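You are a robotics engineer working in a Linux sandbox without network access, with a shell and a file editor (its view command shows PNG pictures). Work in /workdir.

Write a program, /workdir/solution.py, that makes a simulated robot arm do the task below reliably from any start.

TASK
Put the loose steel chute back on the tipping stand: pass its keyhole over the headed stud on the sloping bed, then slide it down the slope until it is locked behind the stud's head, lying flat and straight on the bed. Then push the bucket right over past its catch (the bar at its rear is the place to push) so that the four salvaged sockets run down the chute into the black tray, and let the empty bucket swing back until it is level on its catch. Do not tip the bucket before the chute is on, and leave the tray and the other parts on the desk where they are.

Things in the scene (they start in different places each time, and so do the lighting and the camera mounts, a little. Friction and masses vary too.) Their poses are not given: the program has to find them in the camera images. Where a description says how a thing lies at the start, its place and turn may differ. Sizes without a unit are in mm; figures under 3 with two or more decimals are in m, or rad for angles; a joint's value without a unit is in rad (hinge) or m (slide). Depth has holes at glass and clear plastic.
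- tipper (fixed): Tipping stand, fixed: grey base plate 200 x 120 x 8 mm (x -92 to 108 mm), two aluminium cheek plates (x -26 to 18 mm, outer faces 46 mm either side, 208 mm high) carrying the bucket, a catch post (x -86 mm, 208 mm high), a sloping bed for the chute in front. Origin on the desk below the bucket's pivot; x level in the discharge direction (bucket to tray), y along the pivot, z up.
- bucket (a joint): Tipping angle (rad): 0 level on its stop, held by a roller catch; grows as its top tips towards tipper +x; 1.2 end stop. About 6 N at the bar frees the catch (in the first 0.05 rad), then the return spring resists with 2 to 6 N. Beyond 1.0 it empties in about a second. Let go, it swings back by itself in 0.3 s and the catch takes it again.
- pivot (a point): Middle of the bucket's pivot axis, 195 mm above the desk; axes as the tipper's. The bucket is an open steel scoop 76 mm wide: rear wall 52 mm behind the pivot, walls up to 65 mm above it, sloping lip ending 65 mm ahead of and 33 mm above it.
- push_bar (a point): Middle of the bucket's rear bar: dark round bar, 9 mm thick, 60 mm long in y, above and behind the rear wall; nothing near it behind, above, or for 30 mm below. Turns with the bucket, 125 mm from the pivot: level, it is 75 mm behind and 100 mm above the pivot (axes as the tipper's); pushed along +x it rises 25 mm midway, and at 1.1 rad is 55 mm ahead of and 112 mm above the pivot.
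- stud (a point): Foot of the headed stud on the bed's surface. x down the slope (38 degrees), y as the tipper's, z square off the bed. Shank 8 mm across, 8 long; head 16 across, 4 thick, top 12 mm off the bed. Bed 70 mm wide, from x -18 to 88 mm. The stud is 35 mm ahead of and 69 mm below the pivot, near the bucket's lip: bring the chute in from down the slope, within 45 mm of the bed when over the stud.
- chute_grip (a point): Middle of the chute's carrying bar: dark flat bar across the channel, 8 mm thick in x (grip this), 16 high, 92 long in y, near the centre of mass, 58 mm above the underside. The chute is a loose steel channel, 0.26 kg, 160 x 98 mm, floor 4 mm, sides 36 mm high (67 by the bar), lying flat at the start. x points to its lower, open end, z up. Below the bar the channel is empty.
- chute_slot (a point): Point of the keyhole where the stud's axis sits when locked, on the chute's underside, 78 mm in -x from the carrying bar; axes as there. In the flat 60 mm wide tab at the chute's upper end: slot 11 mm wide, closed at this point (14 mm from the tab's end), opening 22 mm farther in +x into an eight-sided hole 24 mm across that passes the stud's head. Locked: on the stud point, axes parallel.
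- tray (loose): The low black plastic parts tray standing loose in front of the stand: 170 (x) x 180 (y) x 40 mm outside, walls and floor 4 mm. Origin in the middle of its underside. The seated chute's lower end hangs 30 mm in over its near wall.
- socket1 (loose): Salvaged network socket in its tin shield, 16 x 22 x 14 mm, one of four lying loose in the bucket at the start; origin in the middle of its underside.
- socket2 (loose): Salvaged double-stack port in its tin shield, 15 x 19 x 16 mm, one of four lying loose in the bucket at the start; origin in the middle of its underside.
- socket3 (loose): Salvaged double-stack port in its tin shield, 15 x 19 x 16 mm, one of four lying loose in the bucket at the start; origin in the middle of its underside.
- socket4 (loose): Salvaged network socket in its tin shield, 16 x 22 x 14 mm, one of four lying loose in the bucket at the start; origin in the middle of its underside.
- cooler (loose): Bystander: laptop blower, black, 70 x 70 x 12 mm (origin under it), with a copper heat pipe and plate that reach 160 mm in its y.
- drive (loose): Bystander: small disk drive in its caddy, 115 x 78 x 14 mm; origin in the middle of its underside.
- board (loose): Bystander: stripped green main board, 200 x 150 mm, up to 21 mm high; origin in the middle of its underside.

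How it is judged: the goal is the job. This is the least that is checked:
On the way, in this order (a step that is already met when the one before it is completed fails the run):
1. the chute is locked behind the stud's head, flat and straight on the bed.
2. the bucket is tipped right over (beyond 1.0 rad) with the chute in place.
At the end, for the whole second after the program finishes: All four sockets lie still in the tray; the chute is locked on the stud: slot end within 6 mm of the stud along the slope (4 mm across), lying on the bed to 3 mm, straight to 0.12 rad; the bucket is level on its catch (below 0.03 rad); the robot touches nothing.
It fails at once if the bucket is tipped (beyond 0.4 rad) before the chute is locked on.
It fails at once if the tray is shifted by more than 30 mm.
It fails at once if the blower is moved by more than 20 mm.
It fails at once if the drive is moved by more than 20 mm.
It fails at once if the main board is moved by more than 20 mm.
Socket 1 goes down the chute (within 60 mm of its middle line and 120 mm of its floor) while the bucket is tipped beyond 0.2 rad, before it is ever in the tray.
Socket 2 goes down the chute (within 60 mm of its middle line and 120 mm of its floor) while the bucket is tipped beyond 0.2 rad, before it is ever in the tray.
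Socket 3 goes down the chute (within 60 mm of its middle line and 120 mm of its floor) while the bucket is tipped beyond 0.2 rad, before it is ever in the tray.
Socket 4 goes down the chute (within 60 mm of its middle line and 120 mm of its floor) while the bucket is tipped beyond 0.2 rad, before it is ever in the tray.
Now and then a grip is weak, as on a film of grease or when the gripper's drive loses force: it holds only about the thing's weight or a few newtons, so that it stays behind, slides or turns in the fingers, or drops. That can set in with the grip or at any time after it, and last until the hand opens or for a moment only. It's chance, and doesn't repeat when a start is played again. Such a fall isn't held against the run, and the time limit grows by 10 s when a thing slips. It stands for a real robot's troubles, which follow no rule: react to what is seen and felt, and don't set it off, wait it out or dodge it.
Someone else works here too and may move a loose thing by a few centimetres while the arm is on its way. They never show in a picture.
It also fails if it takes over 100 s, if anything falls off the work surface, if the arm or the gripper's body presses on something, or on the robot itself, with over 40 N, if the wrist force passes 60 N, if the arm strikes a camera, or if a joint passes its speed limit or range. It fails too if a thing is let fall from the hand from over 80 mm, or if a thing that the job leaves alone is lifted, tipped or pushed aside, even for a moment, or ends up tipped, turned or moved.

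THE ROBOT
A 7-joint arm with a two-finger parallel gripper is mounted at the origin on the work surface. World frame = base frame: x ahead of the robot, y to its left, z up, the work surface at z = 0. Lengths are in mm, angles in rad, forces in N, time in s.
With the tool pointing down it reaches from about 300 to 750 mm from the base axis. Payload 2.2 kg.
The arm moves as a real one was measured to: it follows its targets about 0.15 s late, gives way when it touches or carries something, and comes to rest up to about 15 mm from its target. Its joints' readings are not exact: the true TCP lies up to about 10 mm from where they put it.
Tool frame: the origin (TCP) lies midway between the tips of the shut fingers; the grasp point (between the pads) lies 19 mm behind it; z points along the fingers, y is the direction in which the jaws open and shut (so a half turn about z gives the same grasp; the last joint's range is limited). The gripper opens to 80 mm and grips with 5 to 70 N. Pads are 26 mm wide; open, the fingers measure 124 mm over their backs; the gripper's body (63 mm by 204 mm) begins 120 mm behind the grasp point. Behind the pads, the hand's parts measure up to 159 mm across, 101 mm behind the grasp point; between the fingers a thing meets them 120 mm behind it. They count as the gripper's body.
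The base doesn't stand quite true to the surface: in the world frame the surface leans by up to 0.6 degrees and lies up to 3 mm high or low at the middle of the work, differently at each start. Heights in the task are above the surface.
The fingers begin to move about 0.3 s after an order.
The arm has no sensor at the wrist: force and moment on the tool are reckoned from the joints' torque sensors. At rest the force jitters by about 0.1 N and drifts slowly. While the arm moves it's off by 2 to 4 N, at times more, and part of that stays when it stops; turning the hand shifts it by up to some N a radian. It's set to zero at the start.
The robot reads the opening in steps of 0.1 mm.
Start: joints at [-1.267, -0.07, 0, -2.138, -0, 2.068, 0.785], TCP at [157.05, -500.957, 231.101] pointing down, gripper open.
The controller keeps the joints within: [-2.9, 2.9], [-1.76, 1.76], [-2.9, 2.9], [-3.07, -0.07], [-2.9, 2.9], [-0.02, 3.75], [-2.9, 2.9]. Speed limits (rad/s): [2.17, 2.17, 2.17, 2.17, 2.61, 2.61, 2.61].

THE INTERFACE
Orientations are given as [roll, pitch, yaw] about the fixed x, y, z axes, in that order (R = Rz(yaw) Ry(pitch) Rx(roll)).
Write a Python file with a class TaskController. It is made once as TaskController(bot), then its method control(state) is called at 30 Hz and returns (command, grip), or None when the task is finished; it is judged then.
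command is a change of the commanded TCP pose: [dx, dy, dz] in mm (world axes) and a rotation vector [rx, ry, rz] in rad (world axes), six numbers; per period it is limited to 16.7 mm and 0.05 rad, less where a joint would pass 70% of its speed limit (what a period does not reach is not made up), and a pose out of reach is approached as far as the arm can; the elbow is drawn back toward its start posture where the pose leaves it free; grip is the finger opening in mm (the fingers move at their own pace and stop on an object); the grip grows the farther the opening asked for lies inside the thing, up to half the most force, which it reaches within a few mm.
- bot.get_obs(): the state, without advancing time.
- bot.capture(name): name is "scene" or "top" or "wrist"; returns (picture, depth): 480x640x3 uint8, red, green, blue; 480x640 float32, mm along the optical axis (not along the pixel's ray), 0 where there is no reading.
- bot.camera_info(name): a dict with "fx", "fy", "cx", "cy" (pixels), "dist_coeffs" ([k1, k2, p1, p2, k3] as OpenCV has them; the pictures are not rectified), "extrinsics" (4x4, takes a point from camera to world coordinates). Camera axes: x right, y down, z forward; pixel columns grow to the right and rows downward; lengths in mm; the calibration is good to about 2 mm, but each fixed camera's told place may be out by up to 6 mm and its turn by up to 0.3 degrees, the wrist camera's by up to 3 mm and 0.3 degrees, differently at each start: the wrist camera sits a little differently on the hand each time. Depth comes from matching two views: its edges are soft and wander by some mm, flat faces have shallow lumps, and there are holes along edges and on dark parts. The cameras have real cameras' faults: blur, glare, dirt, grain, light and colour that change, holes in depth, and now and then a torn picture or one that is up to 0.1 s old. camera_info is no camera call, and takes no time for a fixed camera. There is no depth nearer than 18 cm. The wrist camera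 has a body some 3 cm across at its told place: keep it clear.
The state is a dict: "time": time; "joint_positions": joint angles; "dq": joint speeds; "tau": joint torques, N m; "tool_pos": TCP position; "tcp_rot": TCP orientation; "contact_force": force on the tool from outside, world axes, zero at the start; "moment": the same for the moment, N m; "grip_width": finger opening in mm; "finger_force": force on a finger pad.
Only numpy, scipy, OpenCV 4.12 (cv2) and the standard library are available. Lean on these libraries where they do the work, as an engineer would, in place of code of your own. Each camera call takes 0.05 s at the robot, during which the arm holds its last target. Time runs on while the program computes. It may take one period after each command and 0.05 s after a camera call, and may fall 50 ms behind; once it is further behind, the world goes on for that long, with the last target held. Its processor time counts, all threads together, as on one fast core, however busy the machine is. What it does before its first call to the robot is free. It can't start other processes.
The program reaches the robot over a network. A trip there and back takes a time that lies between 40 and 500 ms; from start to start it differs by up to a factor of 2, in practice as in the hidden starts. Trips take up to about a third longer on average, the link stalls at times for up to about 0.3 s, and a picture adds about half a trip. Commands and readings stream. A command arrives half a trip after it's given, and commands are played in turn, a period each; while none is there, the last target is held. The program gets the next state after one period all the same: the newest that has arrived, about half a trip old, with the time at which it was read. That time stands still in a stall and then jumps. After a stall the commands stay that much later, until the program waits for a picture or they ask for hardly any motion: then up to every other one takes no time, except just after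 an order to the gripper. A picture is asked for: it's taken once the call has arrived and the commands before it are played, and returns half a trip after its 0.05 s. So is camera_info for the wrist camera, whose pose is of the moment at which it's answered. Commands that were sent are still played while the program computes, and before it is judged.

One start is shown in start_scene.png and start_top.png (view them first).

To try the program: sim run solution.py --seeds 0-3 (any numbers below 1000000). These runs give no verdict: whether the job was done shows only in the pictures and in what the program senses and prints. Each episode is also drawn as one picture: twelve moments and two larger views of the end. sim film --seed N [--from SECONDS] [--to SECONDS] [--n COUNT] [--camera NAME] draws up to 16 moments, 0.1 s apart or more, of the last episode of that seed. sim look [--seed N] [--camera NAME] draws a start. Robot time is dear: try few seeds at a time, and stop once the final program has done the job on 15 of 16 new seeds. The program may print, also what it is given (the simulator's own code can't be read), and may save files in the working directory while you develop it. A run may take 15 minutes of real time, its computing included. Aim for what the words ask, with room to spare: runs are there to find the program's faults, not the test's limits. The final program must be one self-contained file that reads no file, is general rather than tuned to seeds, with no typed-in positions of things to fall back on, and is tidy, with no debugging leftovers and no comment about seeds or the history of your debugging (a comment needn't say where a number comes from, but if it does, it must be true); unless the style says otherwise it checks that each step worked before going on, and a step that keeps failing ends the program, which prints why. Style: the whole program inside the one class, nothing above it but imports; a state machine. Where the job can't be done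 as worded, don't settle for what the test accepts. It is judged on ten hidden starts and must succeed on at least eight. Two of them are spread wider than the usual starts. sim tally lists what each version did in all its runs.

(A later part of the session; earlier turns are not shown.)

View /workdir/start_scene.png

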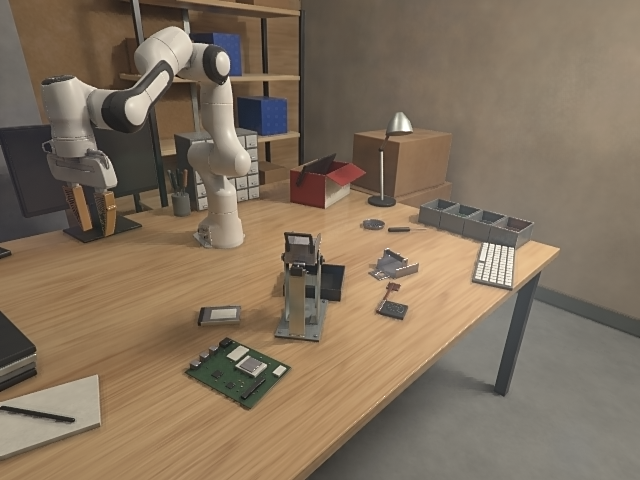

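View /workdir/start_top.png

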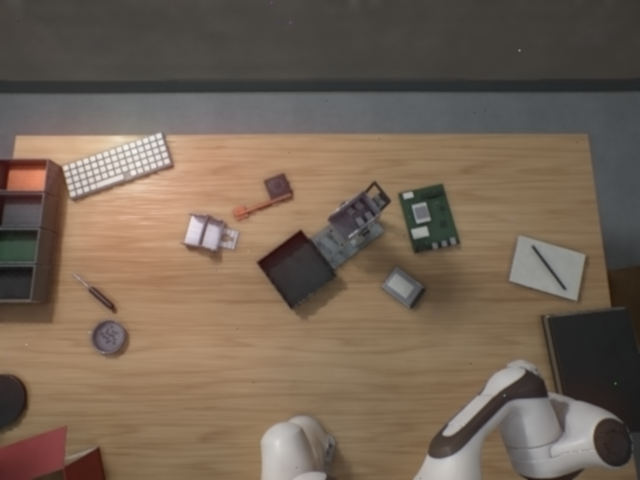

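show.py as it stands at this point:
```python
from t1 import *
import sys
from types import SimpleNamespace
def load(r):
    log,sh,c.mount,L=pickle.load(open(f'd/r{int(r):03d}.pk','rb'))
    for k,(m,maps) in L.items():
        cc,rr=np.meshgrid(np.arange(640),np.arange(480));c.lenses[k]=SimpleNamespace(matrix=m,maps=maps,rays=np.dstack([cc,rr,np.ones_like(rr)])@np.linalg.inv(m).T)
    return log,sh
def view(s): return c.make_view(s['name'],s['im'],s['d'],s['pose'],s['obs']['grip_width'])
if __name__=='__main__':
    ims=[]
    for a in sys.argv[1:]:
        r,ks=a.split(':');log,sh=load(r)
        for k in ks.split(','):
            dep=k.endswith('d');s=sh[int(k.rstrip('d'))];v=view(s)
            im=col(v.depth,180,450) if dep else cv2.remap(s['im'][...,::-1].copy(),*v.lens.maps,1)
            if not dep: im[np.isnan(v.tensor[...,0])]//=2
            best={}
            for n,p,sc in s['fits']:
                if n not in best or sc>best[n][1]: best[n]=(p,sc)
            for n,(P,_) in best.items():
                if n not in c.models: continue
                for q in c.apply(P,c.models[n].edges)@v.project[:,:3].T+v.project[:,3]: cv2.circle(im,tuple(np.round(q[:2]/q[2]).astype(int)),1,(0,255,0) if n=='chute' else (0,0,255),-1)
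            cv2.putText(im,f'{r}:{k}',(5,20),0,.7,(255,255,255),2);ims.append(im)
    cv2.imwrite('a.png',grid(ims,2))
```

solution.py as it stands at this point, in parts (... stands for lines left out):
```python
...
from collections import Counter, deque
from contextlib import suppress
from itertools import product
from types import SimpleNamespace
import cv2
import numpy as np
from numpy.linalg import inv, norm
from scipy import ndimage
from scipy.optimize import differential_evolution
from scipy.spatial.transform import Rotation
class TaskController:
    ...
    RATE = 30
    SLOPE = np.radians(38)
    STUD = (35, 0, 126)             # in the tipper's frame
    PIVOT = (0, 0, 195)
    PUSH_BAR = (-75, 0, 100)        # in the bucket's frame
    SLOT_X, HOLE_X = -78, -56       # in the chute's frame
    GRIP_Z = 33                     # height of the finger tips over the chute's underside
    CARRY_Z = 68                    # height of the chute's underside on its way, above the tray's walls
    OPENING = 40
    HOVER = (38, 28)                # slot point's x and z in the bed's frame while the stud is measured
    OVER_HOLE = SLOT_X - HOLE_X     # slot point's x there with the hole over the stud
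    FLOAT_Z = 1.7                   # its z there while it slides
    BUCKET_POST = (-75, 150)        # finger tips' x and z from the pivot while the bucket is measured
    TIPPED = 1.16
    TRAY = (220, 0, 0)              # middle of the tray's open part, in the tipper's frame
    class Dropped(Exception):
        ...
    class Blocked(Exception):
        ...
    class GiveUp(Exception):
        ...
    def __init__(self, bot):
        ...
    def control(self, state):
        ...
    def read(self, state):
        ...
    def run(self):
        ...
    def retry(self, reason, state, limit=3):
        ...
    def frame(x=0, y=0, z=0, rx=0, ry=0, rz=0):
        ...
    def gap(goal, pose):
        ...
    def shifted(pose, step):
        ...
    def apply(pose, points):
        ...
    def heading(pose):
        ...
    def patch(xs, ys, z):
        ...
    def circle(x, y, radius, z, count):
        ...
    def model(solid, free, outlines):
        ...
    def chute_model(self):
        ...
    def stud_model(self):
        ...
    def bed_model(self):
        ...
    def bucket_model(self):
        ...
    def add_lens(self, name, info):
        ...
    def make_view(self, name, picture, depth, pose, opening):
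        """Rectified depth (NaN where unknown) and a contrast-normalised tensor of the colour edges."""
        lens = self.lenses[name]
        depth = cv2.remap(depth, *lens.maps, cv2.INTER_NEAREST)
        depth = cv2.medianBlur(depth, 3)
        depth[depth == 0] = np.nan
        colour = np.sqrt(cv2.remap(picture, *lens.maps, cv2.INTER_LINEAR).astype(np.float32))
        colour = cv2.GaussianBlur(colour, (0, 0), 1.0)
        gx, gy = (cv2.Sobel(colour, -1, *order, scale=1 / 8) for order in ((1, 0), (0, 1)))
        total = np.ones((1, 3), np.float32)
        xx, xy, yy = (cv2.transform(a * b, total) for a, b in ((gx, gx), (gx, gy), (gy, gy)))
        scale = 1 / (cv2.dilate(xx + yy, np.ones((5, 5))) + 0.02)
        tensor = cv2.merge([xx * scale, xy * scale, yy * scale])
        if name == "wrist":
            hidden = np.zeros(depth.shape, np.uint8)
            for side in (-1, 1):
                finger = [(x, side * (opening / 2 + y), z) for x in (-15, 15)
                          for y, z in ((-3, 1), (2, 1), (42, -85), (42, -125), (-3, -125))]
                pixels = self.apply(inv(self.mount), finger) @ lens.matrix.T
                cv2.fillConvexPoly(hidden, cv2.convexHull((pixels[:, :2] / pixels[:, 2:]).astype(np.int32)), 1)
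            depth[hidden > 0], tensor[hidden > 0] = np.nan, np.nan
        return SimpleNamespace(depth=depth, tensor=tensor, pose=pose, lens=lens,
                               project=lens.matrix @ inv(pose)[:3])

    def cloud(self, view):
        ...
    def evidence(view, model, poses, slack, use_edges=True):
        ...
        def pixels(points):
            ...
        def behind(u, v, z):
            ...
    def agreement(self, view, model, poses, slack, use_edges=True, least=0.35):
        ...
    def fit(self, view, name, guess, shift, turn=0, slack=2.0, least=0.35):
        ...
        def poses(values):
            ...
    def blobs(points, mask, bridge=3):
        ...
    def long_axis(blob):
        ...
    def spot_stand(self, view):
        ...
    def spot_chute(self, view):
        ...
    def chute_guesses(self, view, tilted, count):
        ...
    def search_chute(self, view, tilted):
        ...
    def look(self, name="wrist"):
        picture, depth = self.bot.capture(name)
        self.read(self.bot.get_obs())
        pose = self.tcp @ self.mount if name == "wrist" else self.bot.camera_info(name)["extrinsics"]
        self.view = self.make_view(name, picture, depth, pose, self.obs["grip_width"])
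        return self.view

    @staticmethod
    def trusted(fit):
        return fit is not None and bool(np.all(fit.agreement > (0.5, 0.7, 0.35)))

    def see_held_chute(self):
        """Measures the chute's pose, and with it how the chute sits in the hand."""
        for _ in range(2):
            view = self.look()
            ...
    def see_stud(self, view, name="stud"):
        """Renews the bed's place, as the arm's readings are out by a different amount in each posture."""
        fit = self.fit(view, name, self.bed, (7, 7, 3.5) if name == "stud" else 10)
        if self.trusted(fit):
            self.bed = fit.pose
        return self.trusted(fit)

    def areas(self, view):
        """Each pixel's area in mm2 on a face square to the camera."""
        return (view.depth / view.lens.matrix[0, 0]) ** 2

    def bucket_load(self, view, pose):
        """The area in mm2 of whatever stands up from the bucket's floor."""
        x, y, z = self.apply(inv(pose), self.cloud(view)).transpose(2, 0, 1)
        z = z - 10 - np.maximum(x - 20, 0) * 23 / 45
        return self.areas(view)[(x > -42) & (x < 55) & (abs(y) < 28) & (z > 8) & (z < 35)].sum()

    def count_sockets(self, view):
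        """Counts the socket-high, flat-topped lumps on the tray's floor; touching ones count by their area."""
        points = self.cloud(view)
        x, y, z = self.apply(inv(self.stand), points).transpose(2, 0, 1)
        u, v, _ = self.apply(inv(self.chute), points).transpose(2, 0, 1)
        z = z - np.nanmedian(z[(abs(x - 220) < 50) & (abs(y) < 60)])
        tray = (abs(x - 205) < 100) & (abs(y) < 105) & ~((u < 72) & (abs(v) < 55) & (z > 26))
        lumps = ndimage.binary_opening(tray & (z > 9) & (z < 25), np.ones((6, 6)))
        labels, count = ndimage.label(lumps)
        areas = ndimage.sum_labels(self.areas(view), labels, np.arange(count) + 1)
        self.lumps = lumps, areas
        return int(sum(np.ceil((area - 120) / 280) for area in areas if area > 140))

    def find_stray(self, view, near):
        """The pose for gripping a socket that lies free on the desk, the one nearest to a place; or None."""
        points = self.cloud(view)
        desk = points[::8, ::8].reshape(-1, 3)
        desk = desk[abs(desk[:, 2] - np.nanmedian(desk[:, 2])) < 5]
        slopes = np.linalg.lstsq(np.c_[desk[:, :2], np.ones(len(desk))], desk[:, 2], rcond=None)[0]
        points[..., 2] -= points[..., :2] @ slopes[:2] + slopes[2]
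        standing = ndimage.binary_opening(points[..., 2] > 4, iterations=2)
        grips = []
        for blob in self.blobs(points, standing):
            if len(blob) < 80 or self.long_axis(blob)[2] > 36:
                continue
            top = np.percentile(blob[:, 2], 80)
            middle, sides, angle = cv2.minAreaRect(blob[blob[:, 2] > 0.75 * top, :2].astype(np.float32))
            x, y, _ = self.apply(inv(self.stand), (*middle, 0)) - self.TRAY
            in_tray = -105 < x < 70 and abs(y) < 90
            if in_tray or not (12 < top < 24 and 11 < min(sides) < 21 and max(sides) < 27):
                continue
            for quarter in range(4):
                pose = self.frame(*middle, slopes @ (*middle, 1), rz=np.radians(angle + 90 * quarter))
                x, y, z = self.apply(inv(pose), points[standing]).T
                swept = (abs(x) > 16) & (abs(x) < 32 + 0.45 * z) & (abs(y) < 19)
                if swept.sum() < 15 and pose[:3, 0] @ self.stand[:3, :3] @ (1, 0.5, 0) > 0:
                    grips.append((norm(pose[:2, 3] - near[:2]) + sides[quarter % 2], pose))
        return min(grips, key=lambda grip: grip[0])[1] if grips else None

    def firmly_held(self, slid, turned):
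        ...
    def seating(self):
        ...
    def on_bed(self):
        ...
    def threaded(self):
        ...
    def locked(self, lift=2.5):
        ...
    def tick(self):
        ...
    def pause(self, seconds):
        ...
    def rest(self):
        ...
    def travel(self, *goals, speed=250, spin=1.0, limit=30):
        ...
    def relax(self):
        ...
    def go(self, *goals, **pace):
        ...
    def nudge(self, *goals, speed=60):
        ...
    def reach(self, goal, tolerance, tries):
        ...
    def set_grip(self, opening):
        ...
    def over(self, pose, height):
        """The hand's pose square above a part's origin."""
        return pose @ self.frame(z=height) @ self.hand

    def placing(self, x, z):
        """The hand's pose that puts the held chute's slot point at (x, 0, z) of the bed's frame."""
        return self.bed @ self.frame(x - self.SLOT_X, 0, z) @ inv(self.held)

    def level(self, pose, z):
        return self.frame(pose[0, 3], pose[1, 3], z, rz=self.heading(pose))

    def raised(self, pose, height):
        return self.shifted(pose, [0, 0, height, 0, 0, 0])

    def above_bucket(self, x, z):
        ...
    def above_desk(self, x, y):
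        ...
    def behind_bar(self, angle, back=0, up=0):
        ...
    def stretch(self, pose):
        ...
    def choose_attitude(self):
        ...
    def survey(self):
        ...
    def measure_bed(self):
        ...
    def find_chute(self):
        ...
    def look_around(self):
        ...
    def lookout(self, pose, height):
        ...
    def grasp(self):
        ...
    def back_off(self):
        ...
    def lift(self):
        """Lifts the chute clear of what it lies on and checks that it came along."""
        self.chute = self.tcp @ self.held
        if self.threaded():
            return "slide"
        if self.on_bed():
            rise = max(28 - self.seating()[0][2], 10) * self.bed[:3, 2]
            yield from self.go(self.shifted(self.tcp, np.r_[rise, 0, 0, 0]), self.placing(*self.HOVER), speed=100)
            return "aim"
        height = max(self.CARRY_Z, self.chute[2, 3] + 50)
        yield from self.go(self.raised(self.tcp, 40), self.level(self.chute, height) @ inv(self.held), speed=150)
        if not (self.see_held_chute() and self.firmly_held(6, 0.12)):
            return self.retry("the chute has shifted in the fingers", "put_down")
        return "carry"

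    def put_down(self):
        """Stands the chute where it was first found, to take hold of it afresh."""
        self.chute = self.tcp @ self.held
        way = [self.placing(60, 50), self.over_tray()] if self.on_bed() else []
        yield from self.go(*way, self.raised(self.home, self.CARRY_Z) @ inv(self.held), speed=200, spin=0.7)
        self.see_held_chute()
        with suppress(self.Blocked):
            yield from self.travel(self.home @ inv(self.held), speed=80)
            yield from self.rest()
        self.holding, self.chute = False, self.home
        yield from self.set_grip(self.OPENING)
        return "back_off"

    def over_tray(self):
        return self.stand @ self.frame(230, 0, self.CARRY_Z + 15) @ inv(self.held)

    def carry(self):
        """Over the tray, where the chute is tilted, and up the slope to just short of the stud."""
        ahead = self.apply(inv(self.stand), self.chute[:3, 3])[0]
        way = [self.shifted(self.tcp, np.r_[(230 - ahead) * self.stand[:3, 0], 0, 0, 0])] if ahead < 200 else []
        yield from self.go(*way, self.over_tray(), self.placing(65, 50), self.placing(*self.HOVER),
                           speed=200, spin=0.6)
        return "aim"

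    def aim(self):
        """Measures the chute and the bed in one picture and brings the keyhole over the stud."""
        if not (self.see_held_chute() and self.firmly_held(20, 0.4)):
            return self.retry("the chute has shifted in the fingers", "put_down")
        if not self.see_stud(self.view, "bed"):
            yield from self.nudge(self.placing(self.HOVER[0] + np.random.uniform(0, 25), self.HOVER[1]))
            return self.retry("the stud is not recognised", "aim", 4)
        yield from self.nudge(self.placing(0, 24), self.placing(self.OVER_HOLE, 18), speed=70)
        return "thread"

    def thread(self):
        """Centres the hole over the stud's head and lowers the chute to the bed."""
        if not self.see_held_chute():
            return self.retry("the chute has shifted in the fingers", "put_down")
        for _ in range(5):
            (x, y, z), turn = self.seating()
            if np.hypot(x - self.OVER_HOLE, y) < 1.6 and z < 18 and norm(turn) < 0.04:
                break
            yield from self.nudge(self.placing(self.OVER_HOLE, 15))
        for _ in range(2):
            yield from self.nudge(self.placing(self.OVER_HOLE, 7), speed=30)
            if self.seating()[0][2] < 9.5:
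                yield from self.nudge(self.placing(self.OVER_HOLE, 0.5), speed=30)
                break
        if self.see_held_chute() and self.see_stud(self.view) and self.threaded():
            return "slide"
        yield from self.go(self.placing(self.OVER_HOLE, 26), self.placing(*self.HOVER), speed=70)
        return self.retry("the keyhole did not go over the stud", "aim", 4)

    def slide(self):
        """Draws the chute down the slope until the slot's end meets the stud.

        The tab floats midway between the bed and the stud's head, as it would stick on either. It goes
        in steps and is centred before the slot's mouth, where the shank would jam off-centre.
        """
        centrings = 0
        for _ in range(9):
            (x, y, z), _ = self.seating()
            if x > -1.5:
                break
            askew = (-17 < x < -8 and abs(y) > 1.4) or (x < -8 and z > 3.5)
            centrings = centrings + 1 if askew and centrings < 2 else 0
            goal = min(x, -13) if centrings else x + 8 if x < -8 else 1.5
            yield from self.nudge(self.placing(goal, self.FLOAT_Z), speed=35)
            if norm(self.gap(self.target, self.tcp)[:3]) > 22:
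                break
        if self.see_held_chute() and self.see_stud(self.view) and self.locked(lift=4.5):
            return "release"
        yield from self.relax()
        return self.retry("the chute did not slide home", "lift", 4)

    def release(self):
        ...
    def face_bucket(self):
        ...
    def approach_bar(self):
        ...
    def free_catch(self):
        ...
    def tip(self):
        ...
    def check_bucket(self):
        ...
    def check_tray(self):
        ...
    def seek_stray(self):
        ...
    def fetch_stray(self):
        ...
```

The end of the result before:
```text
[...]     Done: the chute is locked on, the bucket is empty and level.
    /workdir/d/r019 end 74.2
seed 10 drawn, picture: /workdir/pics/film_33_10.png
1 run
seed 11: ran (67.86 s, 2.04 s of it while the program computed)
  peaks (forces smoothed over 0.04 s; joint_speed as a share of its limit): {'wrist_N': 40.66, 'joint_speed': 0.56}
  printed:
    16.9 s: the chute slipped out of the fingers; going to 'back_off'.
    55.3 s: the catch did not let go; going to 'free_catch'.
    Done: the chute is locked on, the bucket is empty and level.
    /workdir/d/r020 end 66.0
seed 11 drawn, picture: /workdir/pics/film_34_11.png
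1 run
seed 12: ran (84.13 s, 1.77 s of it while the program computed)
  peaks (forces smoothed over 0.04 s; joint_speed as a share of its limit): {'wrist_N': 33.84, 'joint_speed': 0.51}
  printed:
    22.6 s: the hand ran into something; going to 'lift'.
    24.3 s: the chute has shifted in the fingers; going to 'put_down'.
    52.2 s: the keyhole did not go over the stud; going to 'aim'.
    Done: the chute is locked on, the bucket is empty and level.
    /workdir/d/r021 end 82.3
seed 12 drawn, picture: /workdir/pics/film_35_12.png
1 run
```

```bash
cd /workdir; sed -n '/== carry/,/== slide/p;/== check_tray/,$p' d/r019.txt | cut -c1-125; echo; sed -n '/INJECT/,/== carry/p' d/r020.txt | cut -c1-125; echo; sed -n '/INJECT/,/== slide/p' d/r021.txt | cut -c1-125
```

View /workdir/pics/film_35_12.png

```text
14.3 == carry
17.8  rest 0.7 err(tool) [-5.4 -5.5  2.3] [19.1 -5.3 -0.5] F [-0.5  0.5  3.9] w 5.8 ff 35.0 q [ 0.4  0.1 -0.  -2.4 -0.9  2.3 
18.0 look 6
18.0    fit chute [ 0.3 -0.3  0.1] [-6.3 -4.6  0.9] [ 96 100  68]
18.0    fit bed [ 1.4  2.1 -0.7] [-0.  0. -0.] [ 93 100  67]
18.0 == aim
19.7  rest 0.3 err(tool) [ 2.6 -3.7  2.3] [-3.7 -2.6 20.4] F [-0.7  0.4  3.4] w 5.8 ff 35.0 q [ 0.3  0.1 -0.1 -2.4 -0.9  2.3 
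19.9 look 7
19.9    fit chute [0.2 0.4 0.1] [ 6.4 -2.4 -1.5] [ 94 100  63]
19.9    seating [-18.2  -0.4  15.8] [  8.8   1.3 -21.9]
19.9 == thread
20.7  rest 0.5 err(tool) [2.1 2.6 0.1] [-7.3 -7.3  1.6] F [-0.8  0.2  2.1] w 5.8 ff 35.0 q [ 0.3  0.1 -0.1 -2.4 -1.   2.3  1.
20.7    seating [-24.9  -1.8  15.5] [ 7.3  7.3 -1.6]
21.5  rest 0.6 err(tool) [-1.   1.9  0.1] [-7.2 -8.9 -1.5] F [-0.5  0.7  3.1] w 5.8 ff 35.0 q [ 0.3  0.1 -0.1 -2.4 -1.   2.3 
21.5    seating [-24.2   1.1  15.4] [8.9 7.3 1.4]
22.1  rest 0.4 err(tool) [-0.3  0.1  0.4] [-0.6 -2.1 -1.9] F [-0.7  1.1  3.4] w 5.8 ff 35.0 q [ 0.3  0.1 -0.1 -2.4 -1.   2.3 
22.1    seating [-22.1   0.3  14.6] [2.1 0.6 1.9]
22.9  rest 0.3 err(tool) [-2.2  1.7 -2.7] [ 1.9  3.6 -6.1] F [-1.   0.4  2.6] w 5.8 ff 35.0 q [ 0.3  0.1 -0.1 -2.4 -1.   2.3 
22.9    seating [-23.6   1.6   9.6] [-3.6 -1.9  6.1]
23.7  rest 0.5 err(tool) [-2.5 -0.4 -1.5] [ 3.   2.1 -9.9] F [-0.6  0.7  2.7] w 5.8 ff 35.0 q [ 0.3  0.1 -0.1 -2.4 -1.   2.3 
23.7    seating [-21.5   1.7   8.3] [-2.1 -3.1  9.9]
24.8  rest 0.5 err(tool) [-2.3 -0.9 -0.6] [  4.7   0.7 -15.9] F [-0.3  0.8  1.8] w 5.8 ff 35.0 q [ 0.3  0.1 -0.1 -2.4 -1.   2
25.1 look 8
25.1    fit chute [-0.2 -0.3 -0.2] [-3.9  1.1  2.9] [93 95 61]
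25.1    fit stud [-0.5  0.2  0.3] [-0.  0. -0.] [ 97 100  33]
27.2  rest 0.5 err(tool) [ 1.9 -6.2  3.1] [ 21.   18.2 -21.3] F [-0.9  0.8  3.2] w 5.8 ff 35.0 q [ 0.4  0.1 -0.  -2.4 -1.   2
27.2 RETRY the keyhole did not go over the stud
27.5 look 9
27.5    fit chute [0. 0. 0.] [ 0. -0. -0.] [ 94 100  67]
27.5    fit bed [ 0.2  0.3 -0.4] [-0.  0. -0.] [ 87 100  56]
27.5 == aim
29.2  rest 0.3 err(tool) [-1.7 -2.6  1.9] [ -8.7 -12.4  36.8] F [-0.8  0.   3.6] w 5.8 ff 35.0 q [ 0.3  0.1 -0.1 -2.4 -1.   2
29.4 look 10
29.4    fit chute [0. 0. 0.] [ 0.2  0.1 -0. ] [ 96 100  65]
29.4    seating [-19.6   5.   16.8] [ 12.5   8.9 -36.9]
29.4 == thread
30.2  rest 0.5 err(tool) [-2.6  2.2 -0.5] [ -9.1 -14.2   1.4] F [-0.8  0.2  3.1] w 5.8 ff 35.0 q [ 0.3  0.1 -0.1 -2.4 -1.   2
30.2    seating [-24.5   3.2  16.2] [14.2  9.1 -1.4]
30.8  rest 0.5 err(tool) [-1.6  1.7 -0.8] [ -6.9 -10.9  -0.1] F [-1.1  0.4  2.7] w 5.8 ff 35.0 q [ 0.3  0.1 -0.1 -2.4 -1.   2
30.8    seating [-23.9   1.9  16.3] [11.   6.9  0.1]
31.4  rest 0.4 err(tool) [ 1.1  1.3 -0.4] [ 0.7 -1.9  2.2] F [-1.1 -0.2  3.2] w 5.8 ff 35.0 q [ 0.3  0.1 -0.1 -2.4 -1.   2.3 
31.4    seating [-23.3  -0.8  15.4] [ 1.9 -0.7 -2.2]
32.4  rest 0.4 err(tool) [-2.   0.7 -2.6] [ 4.7  0.6 -4.2] F [-0.5  0.2  3.4] w 5.8 ff 35.0 q [ 0.3  0.1 -0.1 -2.4 -1.   2.3 
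32.4    seating [-22.6   1.7   9.2] [-0.6 -4.8  4.2]
33.5  rest 0.4 err(tool) [-2.7 -1.3 -0.3] [  4.8   0.1 -18.6] F [-2.5  0.3  0.6] w 5.8 ff 35.0 q [ 0.3  0.1 -0.1 -2.4 -1.   2
33.7 look 11
33.7    fit chute [-0.2  0.2  0.1] [ 3.6  5.3 -4.2] [93 95 65]
33.7    fit stud [-0.5  0.1  0.5] [-0.  0. -0.] [ 97 100  42]
33.7    seating [-20.2   1.7   0.4] [ 3.5  0.5 14.5]
33.7    seating [-20.2   1.7   0.4] [ 3.5  0.5 14.5]
33.7 == slide
55.0 == check_tray
57.0  rest 0.5 err(tool) [-1.5 -3.4  0. ] [ 30.7   3.6 -25.1] F [-1.5  1.1  0. ] w 0.5 ff 0.0 q [-0.1 -0.2  0.1 -2.   0.   1.
57.2 look 16
57.2    fit chute [-13.5   1.9  -7.9] [12.8 15.  -3.7] [ 68 100  77]
57.2    sockets 5 [ 73.5 459.7 245.3 271.5 227.7]
60.8  rest 0.5 err(tool) [-2.6 -3.   1.2] [ 19.7 -12.1 -16.3] F [ 0.   1.5 -0.5] w 30.0 ff 0.0 q [ 0.1  0.2  0.1 -2.3 -0.   2
62.2  rest 0.3 err(tool) [-0.3  0.1 -2. ] [-1.  -0.8  0.7] F [-0.8  2.6 -0.5] w 30.0 ff 0.0 q [ 0.1  0.3  0.1 -2.3 -0.   2.5 
62.8  rest 0.5 err(tool) [-0.2  0.6 -0.6] [-2.9 -0.6  0.6] F [-0.4  2.7 -0.5] w 30.0 ff 0.0 q [ 0.1  0.3  0.1 -2.3 -0.   2.5 
64.0  rest 0.3 err(tool) [-0.6  0.6 -9.9] [-5.   0.6 -0.4] F [ -2.1   0.5 -11.9] w 30.0 ff 5.5 q [ 0.1  0.3  0.  -2.3 -0.   2
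64.7  rest 0.3 err(tool) [-0.7  0.6 -9. ] [-5.5  0.5 -0.7] F [ -4.    0.  -21.1] w 30.0 ff 9.7 q [ 0.1  0.3  0.  -2.3 -0.   2
68.6  rest 0.9 err(tool) [-2.6 -2.   3. ] [ 11.9  -7.2 -16.3] F [-1.1  1.5 -0.9] w 0.5 ff 0.0 q [ 0.5  0.2  0.2 -2.5 -0.   2.
71.8  rest 0.5 err(tool) [2.8 4.9 1.7] [-26.8  17.7  13.1] F [-0.7  2.  -0.2] w 30.0 ff 0.0 q [ 0.6 -0.3  0.1 -2.2 -0.   2.  
71.8 PLANTED
74.2  rest 0.4 err(tool) [-2.   1.6  2.4] [-17.9  -9.6  16.2] F [-0.7  2.1 -0.7] w 0.5 ff 0.0 q [ 0.4 -0.2 -0.3 -2.  -0.1  1.
74.5 look 17
74.5    fit chute [ 0. -0.  0.] [ 7.1 -0.5 -2.3] [ 72 100  72]
74.5    sockets 5 [339.4 470.2 230.6  46.3 233.4]
74.5 == done

15.6 INJECT
16.9 RETRY the chute slipped out of the fingers
16.9 == back_off
17.4  rest 0.5 err(tool) [-3.5 -2.6  1.5] [12.  -5.  -0.7] F [ 0.8 -1.1 -0.3] w 0.5 ff 0.0 q [ 0.5  0.1 -0.1 -2.3 -0.9  2.2  
19.5  rest 1.0 err(tool) [-1.   2.2  0.1] [-17.    2.4   9.2] F [ 2.2 -0.7 -0.7] w 39.9 ff 0.0 q [ 0.4 -0.2 -0.2 -2.3 -0.1  2
19.7 look 6
19.7    fit chute [ 6.7 -0.2 -6.9] [-11.4 -29.7  -1.4] [ 20 100  23]
19.7    fit chute [-1.2 -2.1  0. ] [-22.3  12.7  13.8] [ 27 100  42]
19.7    fit chute [-1.5 -5.3 -8.1] [  9.2  12.6 119.1] [20 96 25]
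19.7    fit chute [-13.    2.8  -7.6] [-17.1   7.   87.3] [21 87 24]
19.7    fit chute [1.3 3.8 0.3] [-25.2  16.2  27.5] [77 99 68]
19.7    fit chute [-10.   -4.1  -0.4] [ 24.6 107.   21.1] [ 23 100  35]
19.7    fit chute [-3.9 -6.2 -6.1] [  36.9   43.1 -115.7] [ -2 100  26]
19.7    fit chute [ 0.6  4.5 -7.5] [-137.1    5.  -105.6] [16 80 20]
19.7    fit chute [0.4 0.  2.4] [-58.4   8.9 -33.7] [15 96 31]
19.7    fit chute [-11.8  -9.7  -6.4] [-219.9  184.7   48.8] [14 95 19]
19.7 == find_chute
22.2  rest 0.4 err(tool) [-4.9 -1.   0.1] [  7.6 -19.1 -15.4] F [ 1.8 -0.8 -1.5] w 39.9 ff 0.0 q [ 0.4 -0.  -0.  -2.4 -0.4  2
22.4 look 7
22.4    fit chute [5.6 0.3 1.4] [-4.7 -7.   5.4] [89 99 80]
22.4    seating [126.5   8.2 -12.9] [   7.4 -420.8   28.1]
22.4 == grasp
24.0  rest 0.4 err(tool) [ 0.3 -0.4 -1.1] [-5.3 -1.4 -0.4] F [ 1.  -0.8 -0.9] w 39.9 ff 0.0 q [ 0.4  0.1 -0.  -2.4 -0.5  2.5 
24.3 look 8
24.3    fit chute [ 1.7  1.1 -0.7] [-6.9 -0.2 -1.8] [91 99 75]
25.3    seating [125.8   7.5 -11.5] [   7.6 -415.7   27.5]
25.3    seating [125.8   7.5 -11.5] [   7.6 -415.7   27.5]
25.3 == lift
26.7  rest 0.6 err(tool) [1.2 4.2 2.4] [-19.4  16.1   9.4] F [1.2 0.5 2.1] w 5.8 ff 35.0 q [ 0.3  0.  -0.1 -2.4 -0.   2.4  0.
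27.0 look 9
27.0    fit chute [-2.   2.3 -2.3] [-0.3  4.6 -0.5] [ 92 100  74]
27.0 == carry

18.0 INJECT
19.6  rest 0.3 err(tool) [ 11.3 -28.7 -14.4] [22.7 28.7 20.3] F [ -0.7 -18.1 -13.3] w 3.4 ff 35.8 q [ 0.5  0.1 -0.1 -2.3 -0.9
19.9 look 7
19.9    fit chute [-1.6 -3.1  3.1] [-33.3 -50.9 -59.2] [-50 100  39]
19.9    fit chute [  6.7   3.5 -21.3] [ 28.7 -94.4 -85.3] [97 88 64]
19.9    fit chute [-0.2  0.2 -0.2] [3.3 0.2 1.9] [95 99 62]
19.9    seating [15.5 -1.4  1.6] [   3.1 -118.5 -101.9]
19.9 == thread
21.4  rest 0.4 err(tool) [ 10.1 -19.8  -5.6] [68.3 34.6 15.4] F [  0.8 -20.7 -21.1] w 3.3 ff 39.0 q [ 0.5  0.1 -0.1 -2.4 -1. 
21.4    seating [ 3.3 -9.3 13.4] [-30.  -71.4 -10.3]
22.6  rest 0.4 err(tool) [-4.  -4.4 -1.2] [ -3.8  -7.7 -11.2] F [-1.2 -3.6 -0. ] w 3.0 ff 36.4 q [ 0.5  0.1 -0.1 -2.4 -1.   2
22.6 RETRY the hand ran into something
22.6    seating [ 6.8 -5.3 14.8] [-21.8 -64.8   1.7]
22.6    seating [ 6.8 -5.3 14.8] [-21.8 -64.8   1.7]
22.6    seating [ 6.8 -5.3 14.8] [-21.8 -64.8   1.7]
22.6 == lift
24.0  rest 0.7 err(tool) [ -1.  -10.5   1.6] [ 34.6   8.5 -12.6] F [ 1.2 -2.5  2.7] w 3.1 ff 35.3 q [ 0.5  0.1 -0.  -2.3 -1. 
24.3 look 8
24.3    fit chute [ 3.5  0.2 -0.7] [ -7.2 -60.   59.8] [ 90 100  47]
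24.3 RETRY the chute has shifted in the fingers
24.3    seating [53.4 -3.6 17.1] [-11.1 -94.5  72.7]
24.3 == put_down
27.7  rest 0.7 err(tool) [2.  0.4 4.8] [ -4.7  22.1 -16.8] F [-0.5 -0.6  2.3] w 3.3 ff 34.9 q [ 0.7  0.5  0.1 -1.7 -0.2  2.2 
27.9 look 9
27.9    fit chute [-3.6 -0.1 -3.7] [-3.3 46.8 10.2] [ 42 100  57]
27.9    fit chute [-7.4 -0.8  0.4] [ -5.1 107.   19. ] [ 98 100  75]
27.9    fit chute [ 0.1 -0.   0. ] [-0.1 -0.5 -0. ] [ 93 100  74]
29.9  rest 0.4 err(tool) [-3.3  2.9 -0.5] [-23.3 -14.8   9.2] F [-0.7  0.4  0.4] w 3.3 ff 35.0 q [ 0.7  0.6  0.  -1.7 -0.1  2
31.1 == back_off
31.4  rest 0.3 err(tool) [-3.   2.2 -0.6] [-14.8 -14.3   9.7] F [-0.4 -0.4  0.3] w 39.9 ff 0.0 q [ 0.7  0.6  0.  -1.7 -0.1  2
33.0  rest 0.7 err(tool) [4.5 1.9 0.6] [ -9.   20.2 -27.2] F [-0.7 -0.1  0. ] w 39.9 ff 0.0 q [ 0.7  0.4 -0.  -1.6 -0.   2.  
33.4 look 10
33.4    fit chute [-1.3 -1.1 -0. ] [-21.5  19.8  90.5] [ 76 100  70]
33.4    fit chute [0.8 1.3 0. ] [ 23.  -16.2  97.4] [53 71 40]
33.4    fit chute [  2.5 -12.5   0.6] [  0.  -17.6 -73.4] [36 79 23]
33.4    fit chute [-3.4 -2.6  0.5] [-21.9  19.4 -62.2] [36 96 25]
33.4 == find_chute
35.4  rest 0.4 err(tool) [-3.3 -0.2  0.2] [ -6.9 -15.9  17.4] F [-0.9  1.  -0.3] w 39.9 ff 0.0 q [ 0.7  0.5 -0.  -1.7 -0.   2
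35.6 look 11
35.6    fit chute [ 1.7  1.9 -0. ] [ 0.1 -0.3  1.3] [ 87 100  74]
35.6    seating [ 369.4 -159.3  125.9] [ -56.4 -651.8  193.1]
35.6 == grasp
37.5  rest 0.6 err(tool) [-0.4  0.9  0.8] [-4.2  1.1 -2.1] F [-0.4  0.9 -1.4] w 39.9 ff 0.0 q [ 0.7  0.6 -0.  -1.7 -0.   2.3 
37.7 look 12
37.7    fit chute [ 1.3  1.3 -0.1] [-4.  -2.   0.8] [ 92 100  75]
38.7    seating [ 369.  -159.4  124.9] [ -58.9 -647.8  195.1]
38.7    seating [ 369.  -159.4  124.9] [ -58.9 -647.8  195.1]
38.7 == lift
40.0  rest 0.7 err(tool) [2.6 4.1 3.7] [-23.   18.4   9.4] F [ 0.  -0.2  2.6] w 5.0 ff 35.0 q [ 0.7  0.5 -0.  -1.7 -0.   2.2 
40.2 look 13
40.2    fit chute [-0.2  0.8  0.6] [-4.3 -5.4 -1.1] [ 94 100  72]
40.2 == carry
43.8  rest 0.7 err(tool) [-4.8 -5.3  2.5] [17.9 -5.6 -1.1] F [-0.1 -0.2  1.3] w 5.0 ff 35.0 q [ 0.5  0.1 -0.1 -2.3 -0.9  2.3 
44.1 look 14
44.1    fit chute [ 2.2 -1.2 -3.9] [-17.9 -36.6   2.5] [ 97 100  66]
44.1    fit bed [-0.4  0.2 -0.2] [-0. -0. -0.] [ 95 100  64]
44.1 == aim
45.8  rest 0.3 err(tool) [ 4.3 -4.8  1.8] [ 2.6  6.  21.7] F [-0.9 -1.5  1.7] w 5.0 ff 35.0 q [ 0.5  0.1 -0.1 -2.3 -0.9  2.2 
46.0 look 15
46.0    fit chute [ 0.  -0.  -0.1] [-0.4  0.3 -1.6] [ 98 100  69]
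46.0    seating [-17.2  -2.7  15.7] [ -7.3  -1.7 -23.1]
46.0 == thread
46.8  rest 0.5 err(tool) [ 3.4 -0.2  0.4] [2.1 3.5 1.6] F [-1.5 -1.1  0.8] w 5.0 ff 35.0 q [ 0.5  0.1 -0.1 -2.3 -0.9  2.2  1.
46.8    seating [-21.7  -3.4  14.3] [-3.6 -2.  -1.5]
47.4  rest 0.4 err(tool) [2.2 0.2 0.5] [-0.1  0.5  0.3] F [-0.5 -1.3  0.6] w 5.0 ff 35.0 q [ 0.5  0.1 -0.1 -2.3 -0.9  2.2  1.
47.4    seating [-22.2  -2.2  14.4] [-0.5  0.1 -0.3]
48.1  rest 0.5 err(tool) [-0.2  0.  -0.4] [-0.  -0.4 -1.1] F [-0.6 -0.9  0.7] w 5.0 ff 35.0 q [ 0.5  0.1 -0.1 -2.3 -0.9  2.2 
48.1    seating [-22.    0.1  15.4] [0.4 0.  1.1]
49.1  rest 0.4 err(tool) [-3.9  4.1 -3.5] [-7.5 -5.4 -5.9] F [ 0.  -0.6 -0.5] w 5.0 ff 35.0 q [ 0.4  0.1 -0.1 -2.3 -0.9  2.2 
49.1    seating [-26.2   3.6  11.4] [5.7 7.3 5.9]
50.0  rest 0.5 err(tool) [-4.7  2.7 -1.7] [ -8.7  -7.9 -10.9] F [ 0.2 -0.2 -0.5] w 5.0 ff 35.0 q [ 0.4  0.1 -0.1 -2.3 -1.   2
50.0    seating [-25.    4.1   9.6] [ 8.4  8.5 10.8]
50.3 look 16
50.3    fit chute [ 0.2 -0.8  0.2] [-15.1  -2.7   6.3] [97 94 67]
50.3    fit stud [-0.5 -1.   0.3] [-0. -0. -0.] [98 61 47]
52.2  rest 0.4 err(tool) [ 1.6 -5.5  3. ] [ 18.1  24.  -23. ] F [ 0.1 -0.7  1.6] w 5.0 ff 35.0 q [ 0.5  0.2 -0.  -2.3 -0.9  2
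52.2 RETRY the keyhole did not go over the stud
52.4 look 17
52.4    fit chute [-0.2  1.  -0. ] [16.8  1.1 -2.9] [ 94 100  69]
52.4    fit bed [ 0.7 -0.4  0. ] [-0. -0. -0.] [ 94 100  62]
52.4 == aim
54.1  rest 0.4 err(tool) [-1.8 -3.9  1.1] [ -2.4 -22.9  41.9] F [ 0.2 -1.3  1.6] w 5.0 ff 35.0 q [ 0.5  0.1 -0.1 -2.3 -0.9  2
54.4 look 18
54.4    fit chute [ 0.1 -0.1 -0.1] [-1.9  0.  -1.8] [ 95 100  71]
54.4    seating [-18.1   5.9  17. ] [ 19.2   3.3 -44.6]
54.4 == thread
55.1  rest 0.5 err(tool) [-1.   3.1 -0.5] [-11.2 -17.    2.8] F [-0.4 -2.3  2.5] w 5.0 ff 35.0 q [ 0.5  0.1 -0.1 -2.3 -0.9  2
55.1    seating [-25.5   1.8  16.5] [16.9 11.2 -3.3]
55.8  rest 0.5 err(tool) [-0.6  1.6  0.1] [-8.6 -9.6 -3.2] F [-0.1 -1.   2.1] w 5.0 ff 35.0 q [ 0.5  0.1 -0.1 -2.3 -0.9  2.2 
55.8    seating [-24.    0.7  15.6] [9.7 8.5 2.9]
56.4  rest 0.4 err(tool) [0.2 0.5 0.5] [ 0.1 -0.8 -1.9] F [-0.1 -0.8  1.8] w 5.0 ff 35.0 q [ 0.5  0.1 -0.1 -2.3 -0.9  2.2  1.
56.4    seating [-22.5  -0.3  14.5] [ 0.9 -0.1  1.9]
57.2  rest 0.3 err(tool) [-2.2  1.6 -2.2] [ 3.7  4.  -6.2] F [-0.8 -1.3 -0.3] w 5.0 ff 35.0 q [ 0.4  0.1 -0.1 -2.3 -1.   2.2 
57.2    seating [-23.4   1.5   9. ] [-3.7 -3.9  6.3]
58.2  rest 0.4 err(tool) [-3.  -0.5 -1.2] [  5.    2.4 -15.8] F [-0.1 -0.8  1. ] w 5.0 ff 35.0 q [ 0.4  0.1 -0.1 -2.3 -1.   2
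58.5 look 19
58.5    fit chute [ 0.2  0.2 -0.2] [ 3.9 -4.4 -0.9] [92 91 69]
58.5    fit stud [-1.5 -0.3  0.3] [-0. -0. -0.] [ 99 100  50]
58.5    seating [-19.4   2.1   0.6] [ 1.9 -9.8 14.9]
58.5    seating [-19.4   2.1   0.6] [ 1.9 -9.8 14.9]
58.5 == slide
```

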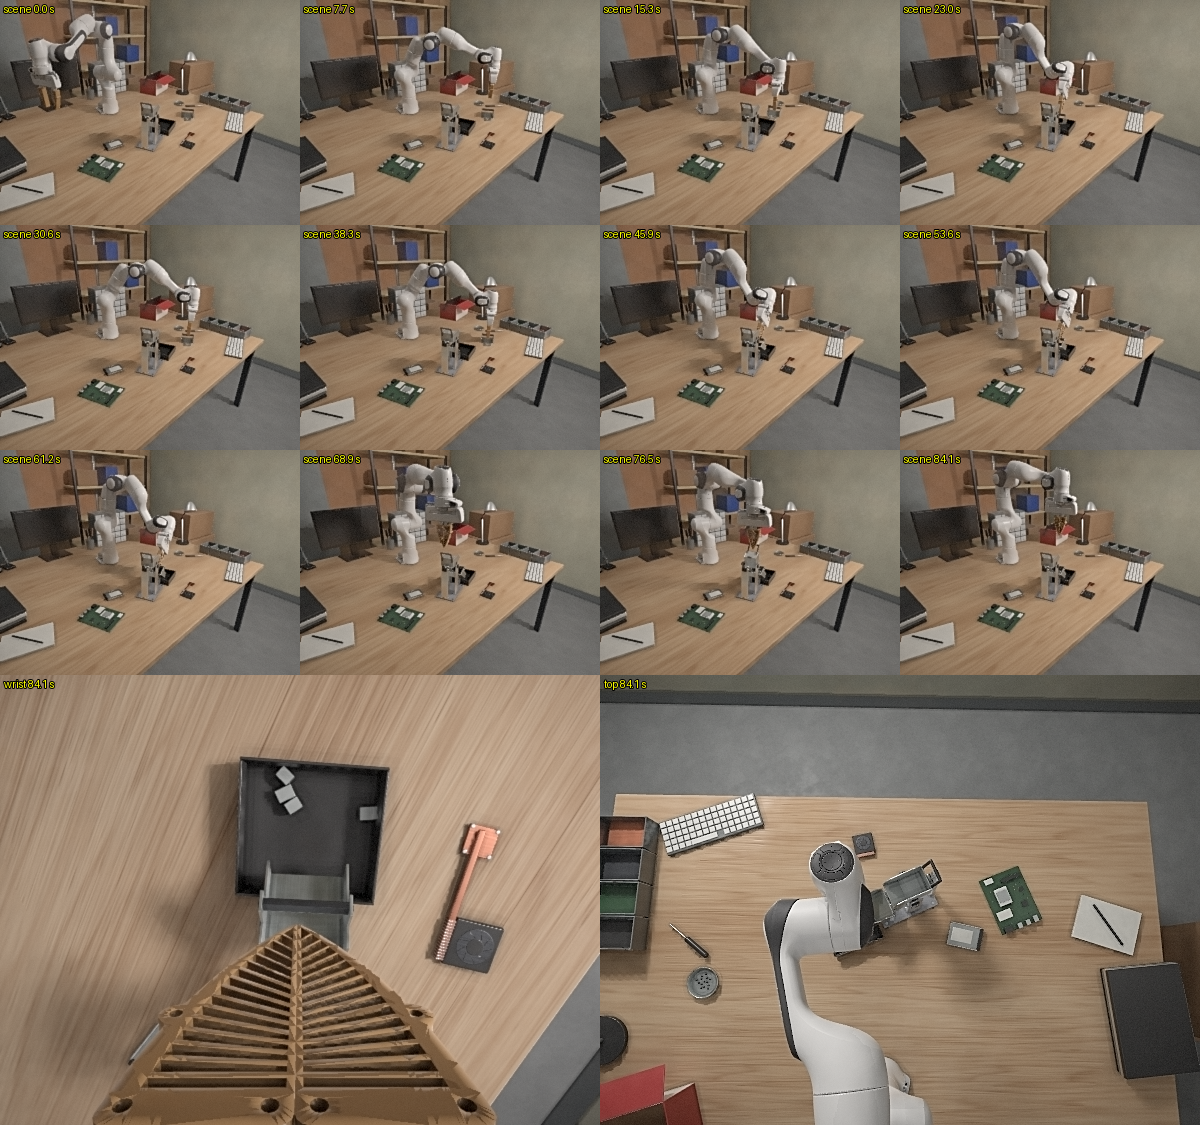

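```bash
cd /workdir; python3 - <<'E'
s=open('solution.py').read()
def cut(a,b,new):
    global s
    i=s.index(a);j=s.index(b,i) if b else len(s);s=s[:i]+new+s[j:]
def rep(a,b):
    global s
    assert a in s,a
    s=s.replace(a,b)
cut('    def thread(','    def slide(','''    def thread(self):
        """Lowers the hole over the stud's head in short steps, centring it on the way."""
        if not (self.see_held_chute() and self.firmly_held(15, 0.4)):
            return self.retry("the chute has shifted in the fingers", "put_down")
        stalls = 0
        for _ in range(11):
            (x, y, z), turn = self.seating()
            if z < 3 or stalls == 2:
                break
            centred = np.hypot(x - self.OVER_HOLE, y) < 2 and norm(turn) < 0.04
            if z < 10:
                goal = 0.5
            elif centred and z < 19:
                goal = z - 6
            else:
                goal = max(z - 4, 14.5)
            yield from self.nudge(self.placing(self.OVER_HOLE, goal), speed=35)
            stalls += goal < 11 and z - self.seating()[0][2] < 1
        if self.see_held_chute() and self.see_stud(self.view) and self.threaded():
            return "slide"
        yield from self.go(self.off_bed(), self.placing(*self.HOVER), speed=70)
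        return self.retry("the keyhole did not go over the stud", "aim", 4)

''')
rep("self.placing(0, 24), self.placing(self.OVER_HOLE, 18), speed=70","self.placing(-5, 27), self.placing(self.OVER_HOLE, 23), speed=70")
rep('''            rise = max(28 - self.seating()[0][2], 10) * self.bed[:3, 2]
            yield from self.go(self.shifted(self.tcp, np.r_[rise, 0, 0, 0]), self.placing(*self.HOVER), speed=100)
''','''            yield from self.go(self.off_bed(), self.placing(*self.HOVER), speed=100)
''')
rep("way = [self.placing(60, 50), self.over_tray()]","way = [self.off_bed(), self.placing(65, 50), self.over_tray()]")
cut('    def over_tray(','    def carry(','')
rep('''    def level(''','''    def off_bed(self):
        """The hand's pose with the held chute raised square off the bed, clear of the stud."""
        rise = max(self.HOVER[1] - self.seating()[0][2], 0) * self.bed[:3, 2]
        return self.frame(*rise) @ self.tcp

    def over_tray(self):
        return self.stand @ self.frame(230, 0, self.CARRY_Z + 10) @ inv(self.held)

    def level(''')
rep("CARRY_Z = 68","CARRY_Z = 74")
rep("firmly_held(20, 0.4)","firmly_held(15, 0.4)")
cut('''        fit = self.fit(view, name, self.bed''','    def areas(','''        fit = self.fit(view, name, self.bed, (7, 7, 3.5) if name == "stud" else 10)
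        seen = self.trusted(fit, (0.7, 0.6, 0.2))
        if seen:
            self.bed = fit.pose
        return seen

''')
rep('''    def trusted(fit):
        return fit is not None and bool(np.all(fit.agreement > (0.5, 0.7, 0.35)))''','''    def trusted(fit, least=(0.5, 0.7, 0.35)):
        return fit is not None and bool(np.all(fit.agreement > least))''')
rep("tensor=tensor, pose=pose,","tensor=tensor, shade=colour.mean(axis=2), pose=pose,")
cut('    def count_sockets(','    def find_stray(','''    def socket_areas(self, view):
        """The areas in mm2 of the light, socket-high lumps on the tray's floor; touching sockets make one."""
        points = self.cloud(view)
        x, y, z = self.apply(inv(self.stand), points).transpose(2, 0, 1)
        u, v, _ = self.apply(inv(self.chute), points).transpose(2, 0, 1)
        floor = (abs(x - self.TRAY[0]) < 50) & (abs(y) < 60)
        z = z - np.median(z[floor])
        tray = (abs(x - 205) < 100) & (abs(y) < 105) & ~((u < 72) & (abs(v) < 55) & (z > 26))
        light = view.shade > np.median(view.shade[floor]) + 0.5
        labels, count = ndimage.label(ndimage.binary_opening(tray & light & (z > 9) & (z < 28), np.ones((6, 6))))
        areas = ndimage.sum_labels(self.areas(view), labels, np.arange(count) + 1)
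        self.lumps = labels > 0, areas
        return areas[areas > 110]

''')
open('solution.py','w').write(s)
E
python3 - <<'E'
from show import *
np.set_printoptions(precision=0);ims=[]
for r in (6,7,8,11,12,13,15,16,17,18,19,20,21):
    log,sh=load(r);s=sh[-1];v=view(s);C=s['bed']@c.frame(78);f=c.fit(v,'chute',C,25,.1,3);c.chute=f.pose;c.stand=c.frame(*(f.pose-C)[:3,3])@s['bed']@np.linalg.inv(c.frame(*c.STUD,ry=c.SLOPE));print(r,c.socket_areas(v),c.lumps[1])
    im=cv2.remap(s['im'][...,::-1].copy(),*v.lens.maps,1);cv2.drawContours(im,cv2.findContours(c.lumps[0].astype('u1'),0,1)[0],-1,(0,255,0));y,x=np.nonzero(c.lumps[0]);x0=max(int(x.mean())-110,0);y0=max(y.min()-25,0);ims.append(cv2.resize(im[y0:y0+150,x0:x0+220],None,fx=1.6,fy=1.6))
cv2.imwrite('a.png',grid(ims,4))
E
```

View /workdir/a.png

```text
6 [518. 197.] [518. 197.]
7 [233. 339. 232. 145.] [233. 339. 232. 145.]
8 [245. 199. 269. 234.] [245. 199. 269. 234.]
11 [445. 200. 231.] [445. 200. 231.]
12 [257. 296. 234. 293.] [257. 296. 234. 293.]
13 [271. 237. 234.] [271. 237. 234.]
15 [160. 295. 248.] [160.  45. 295. 248.]
16 [448. 206. 275.] [448. 206. 275.]
17 [174. 221. 282.] [174. 221. 282.]
18 [235. 200. 213. 274.] [235. 200. 213. 274.]
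19 [176. 157. 231. 232.] [176. 157. 231. 232.]
20 [272. 173. 217. 239.] [272. 173. 217. 239.]
21 [204. 560. 349.] [204. 560. 349.]
```

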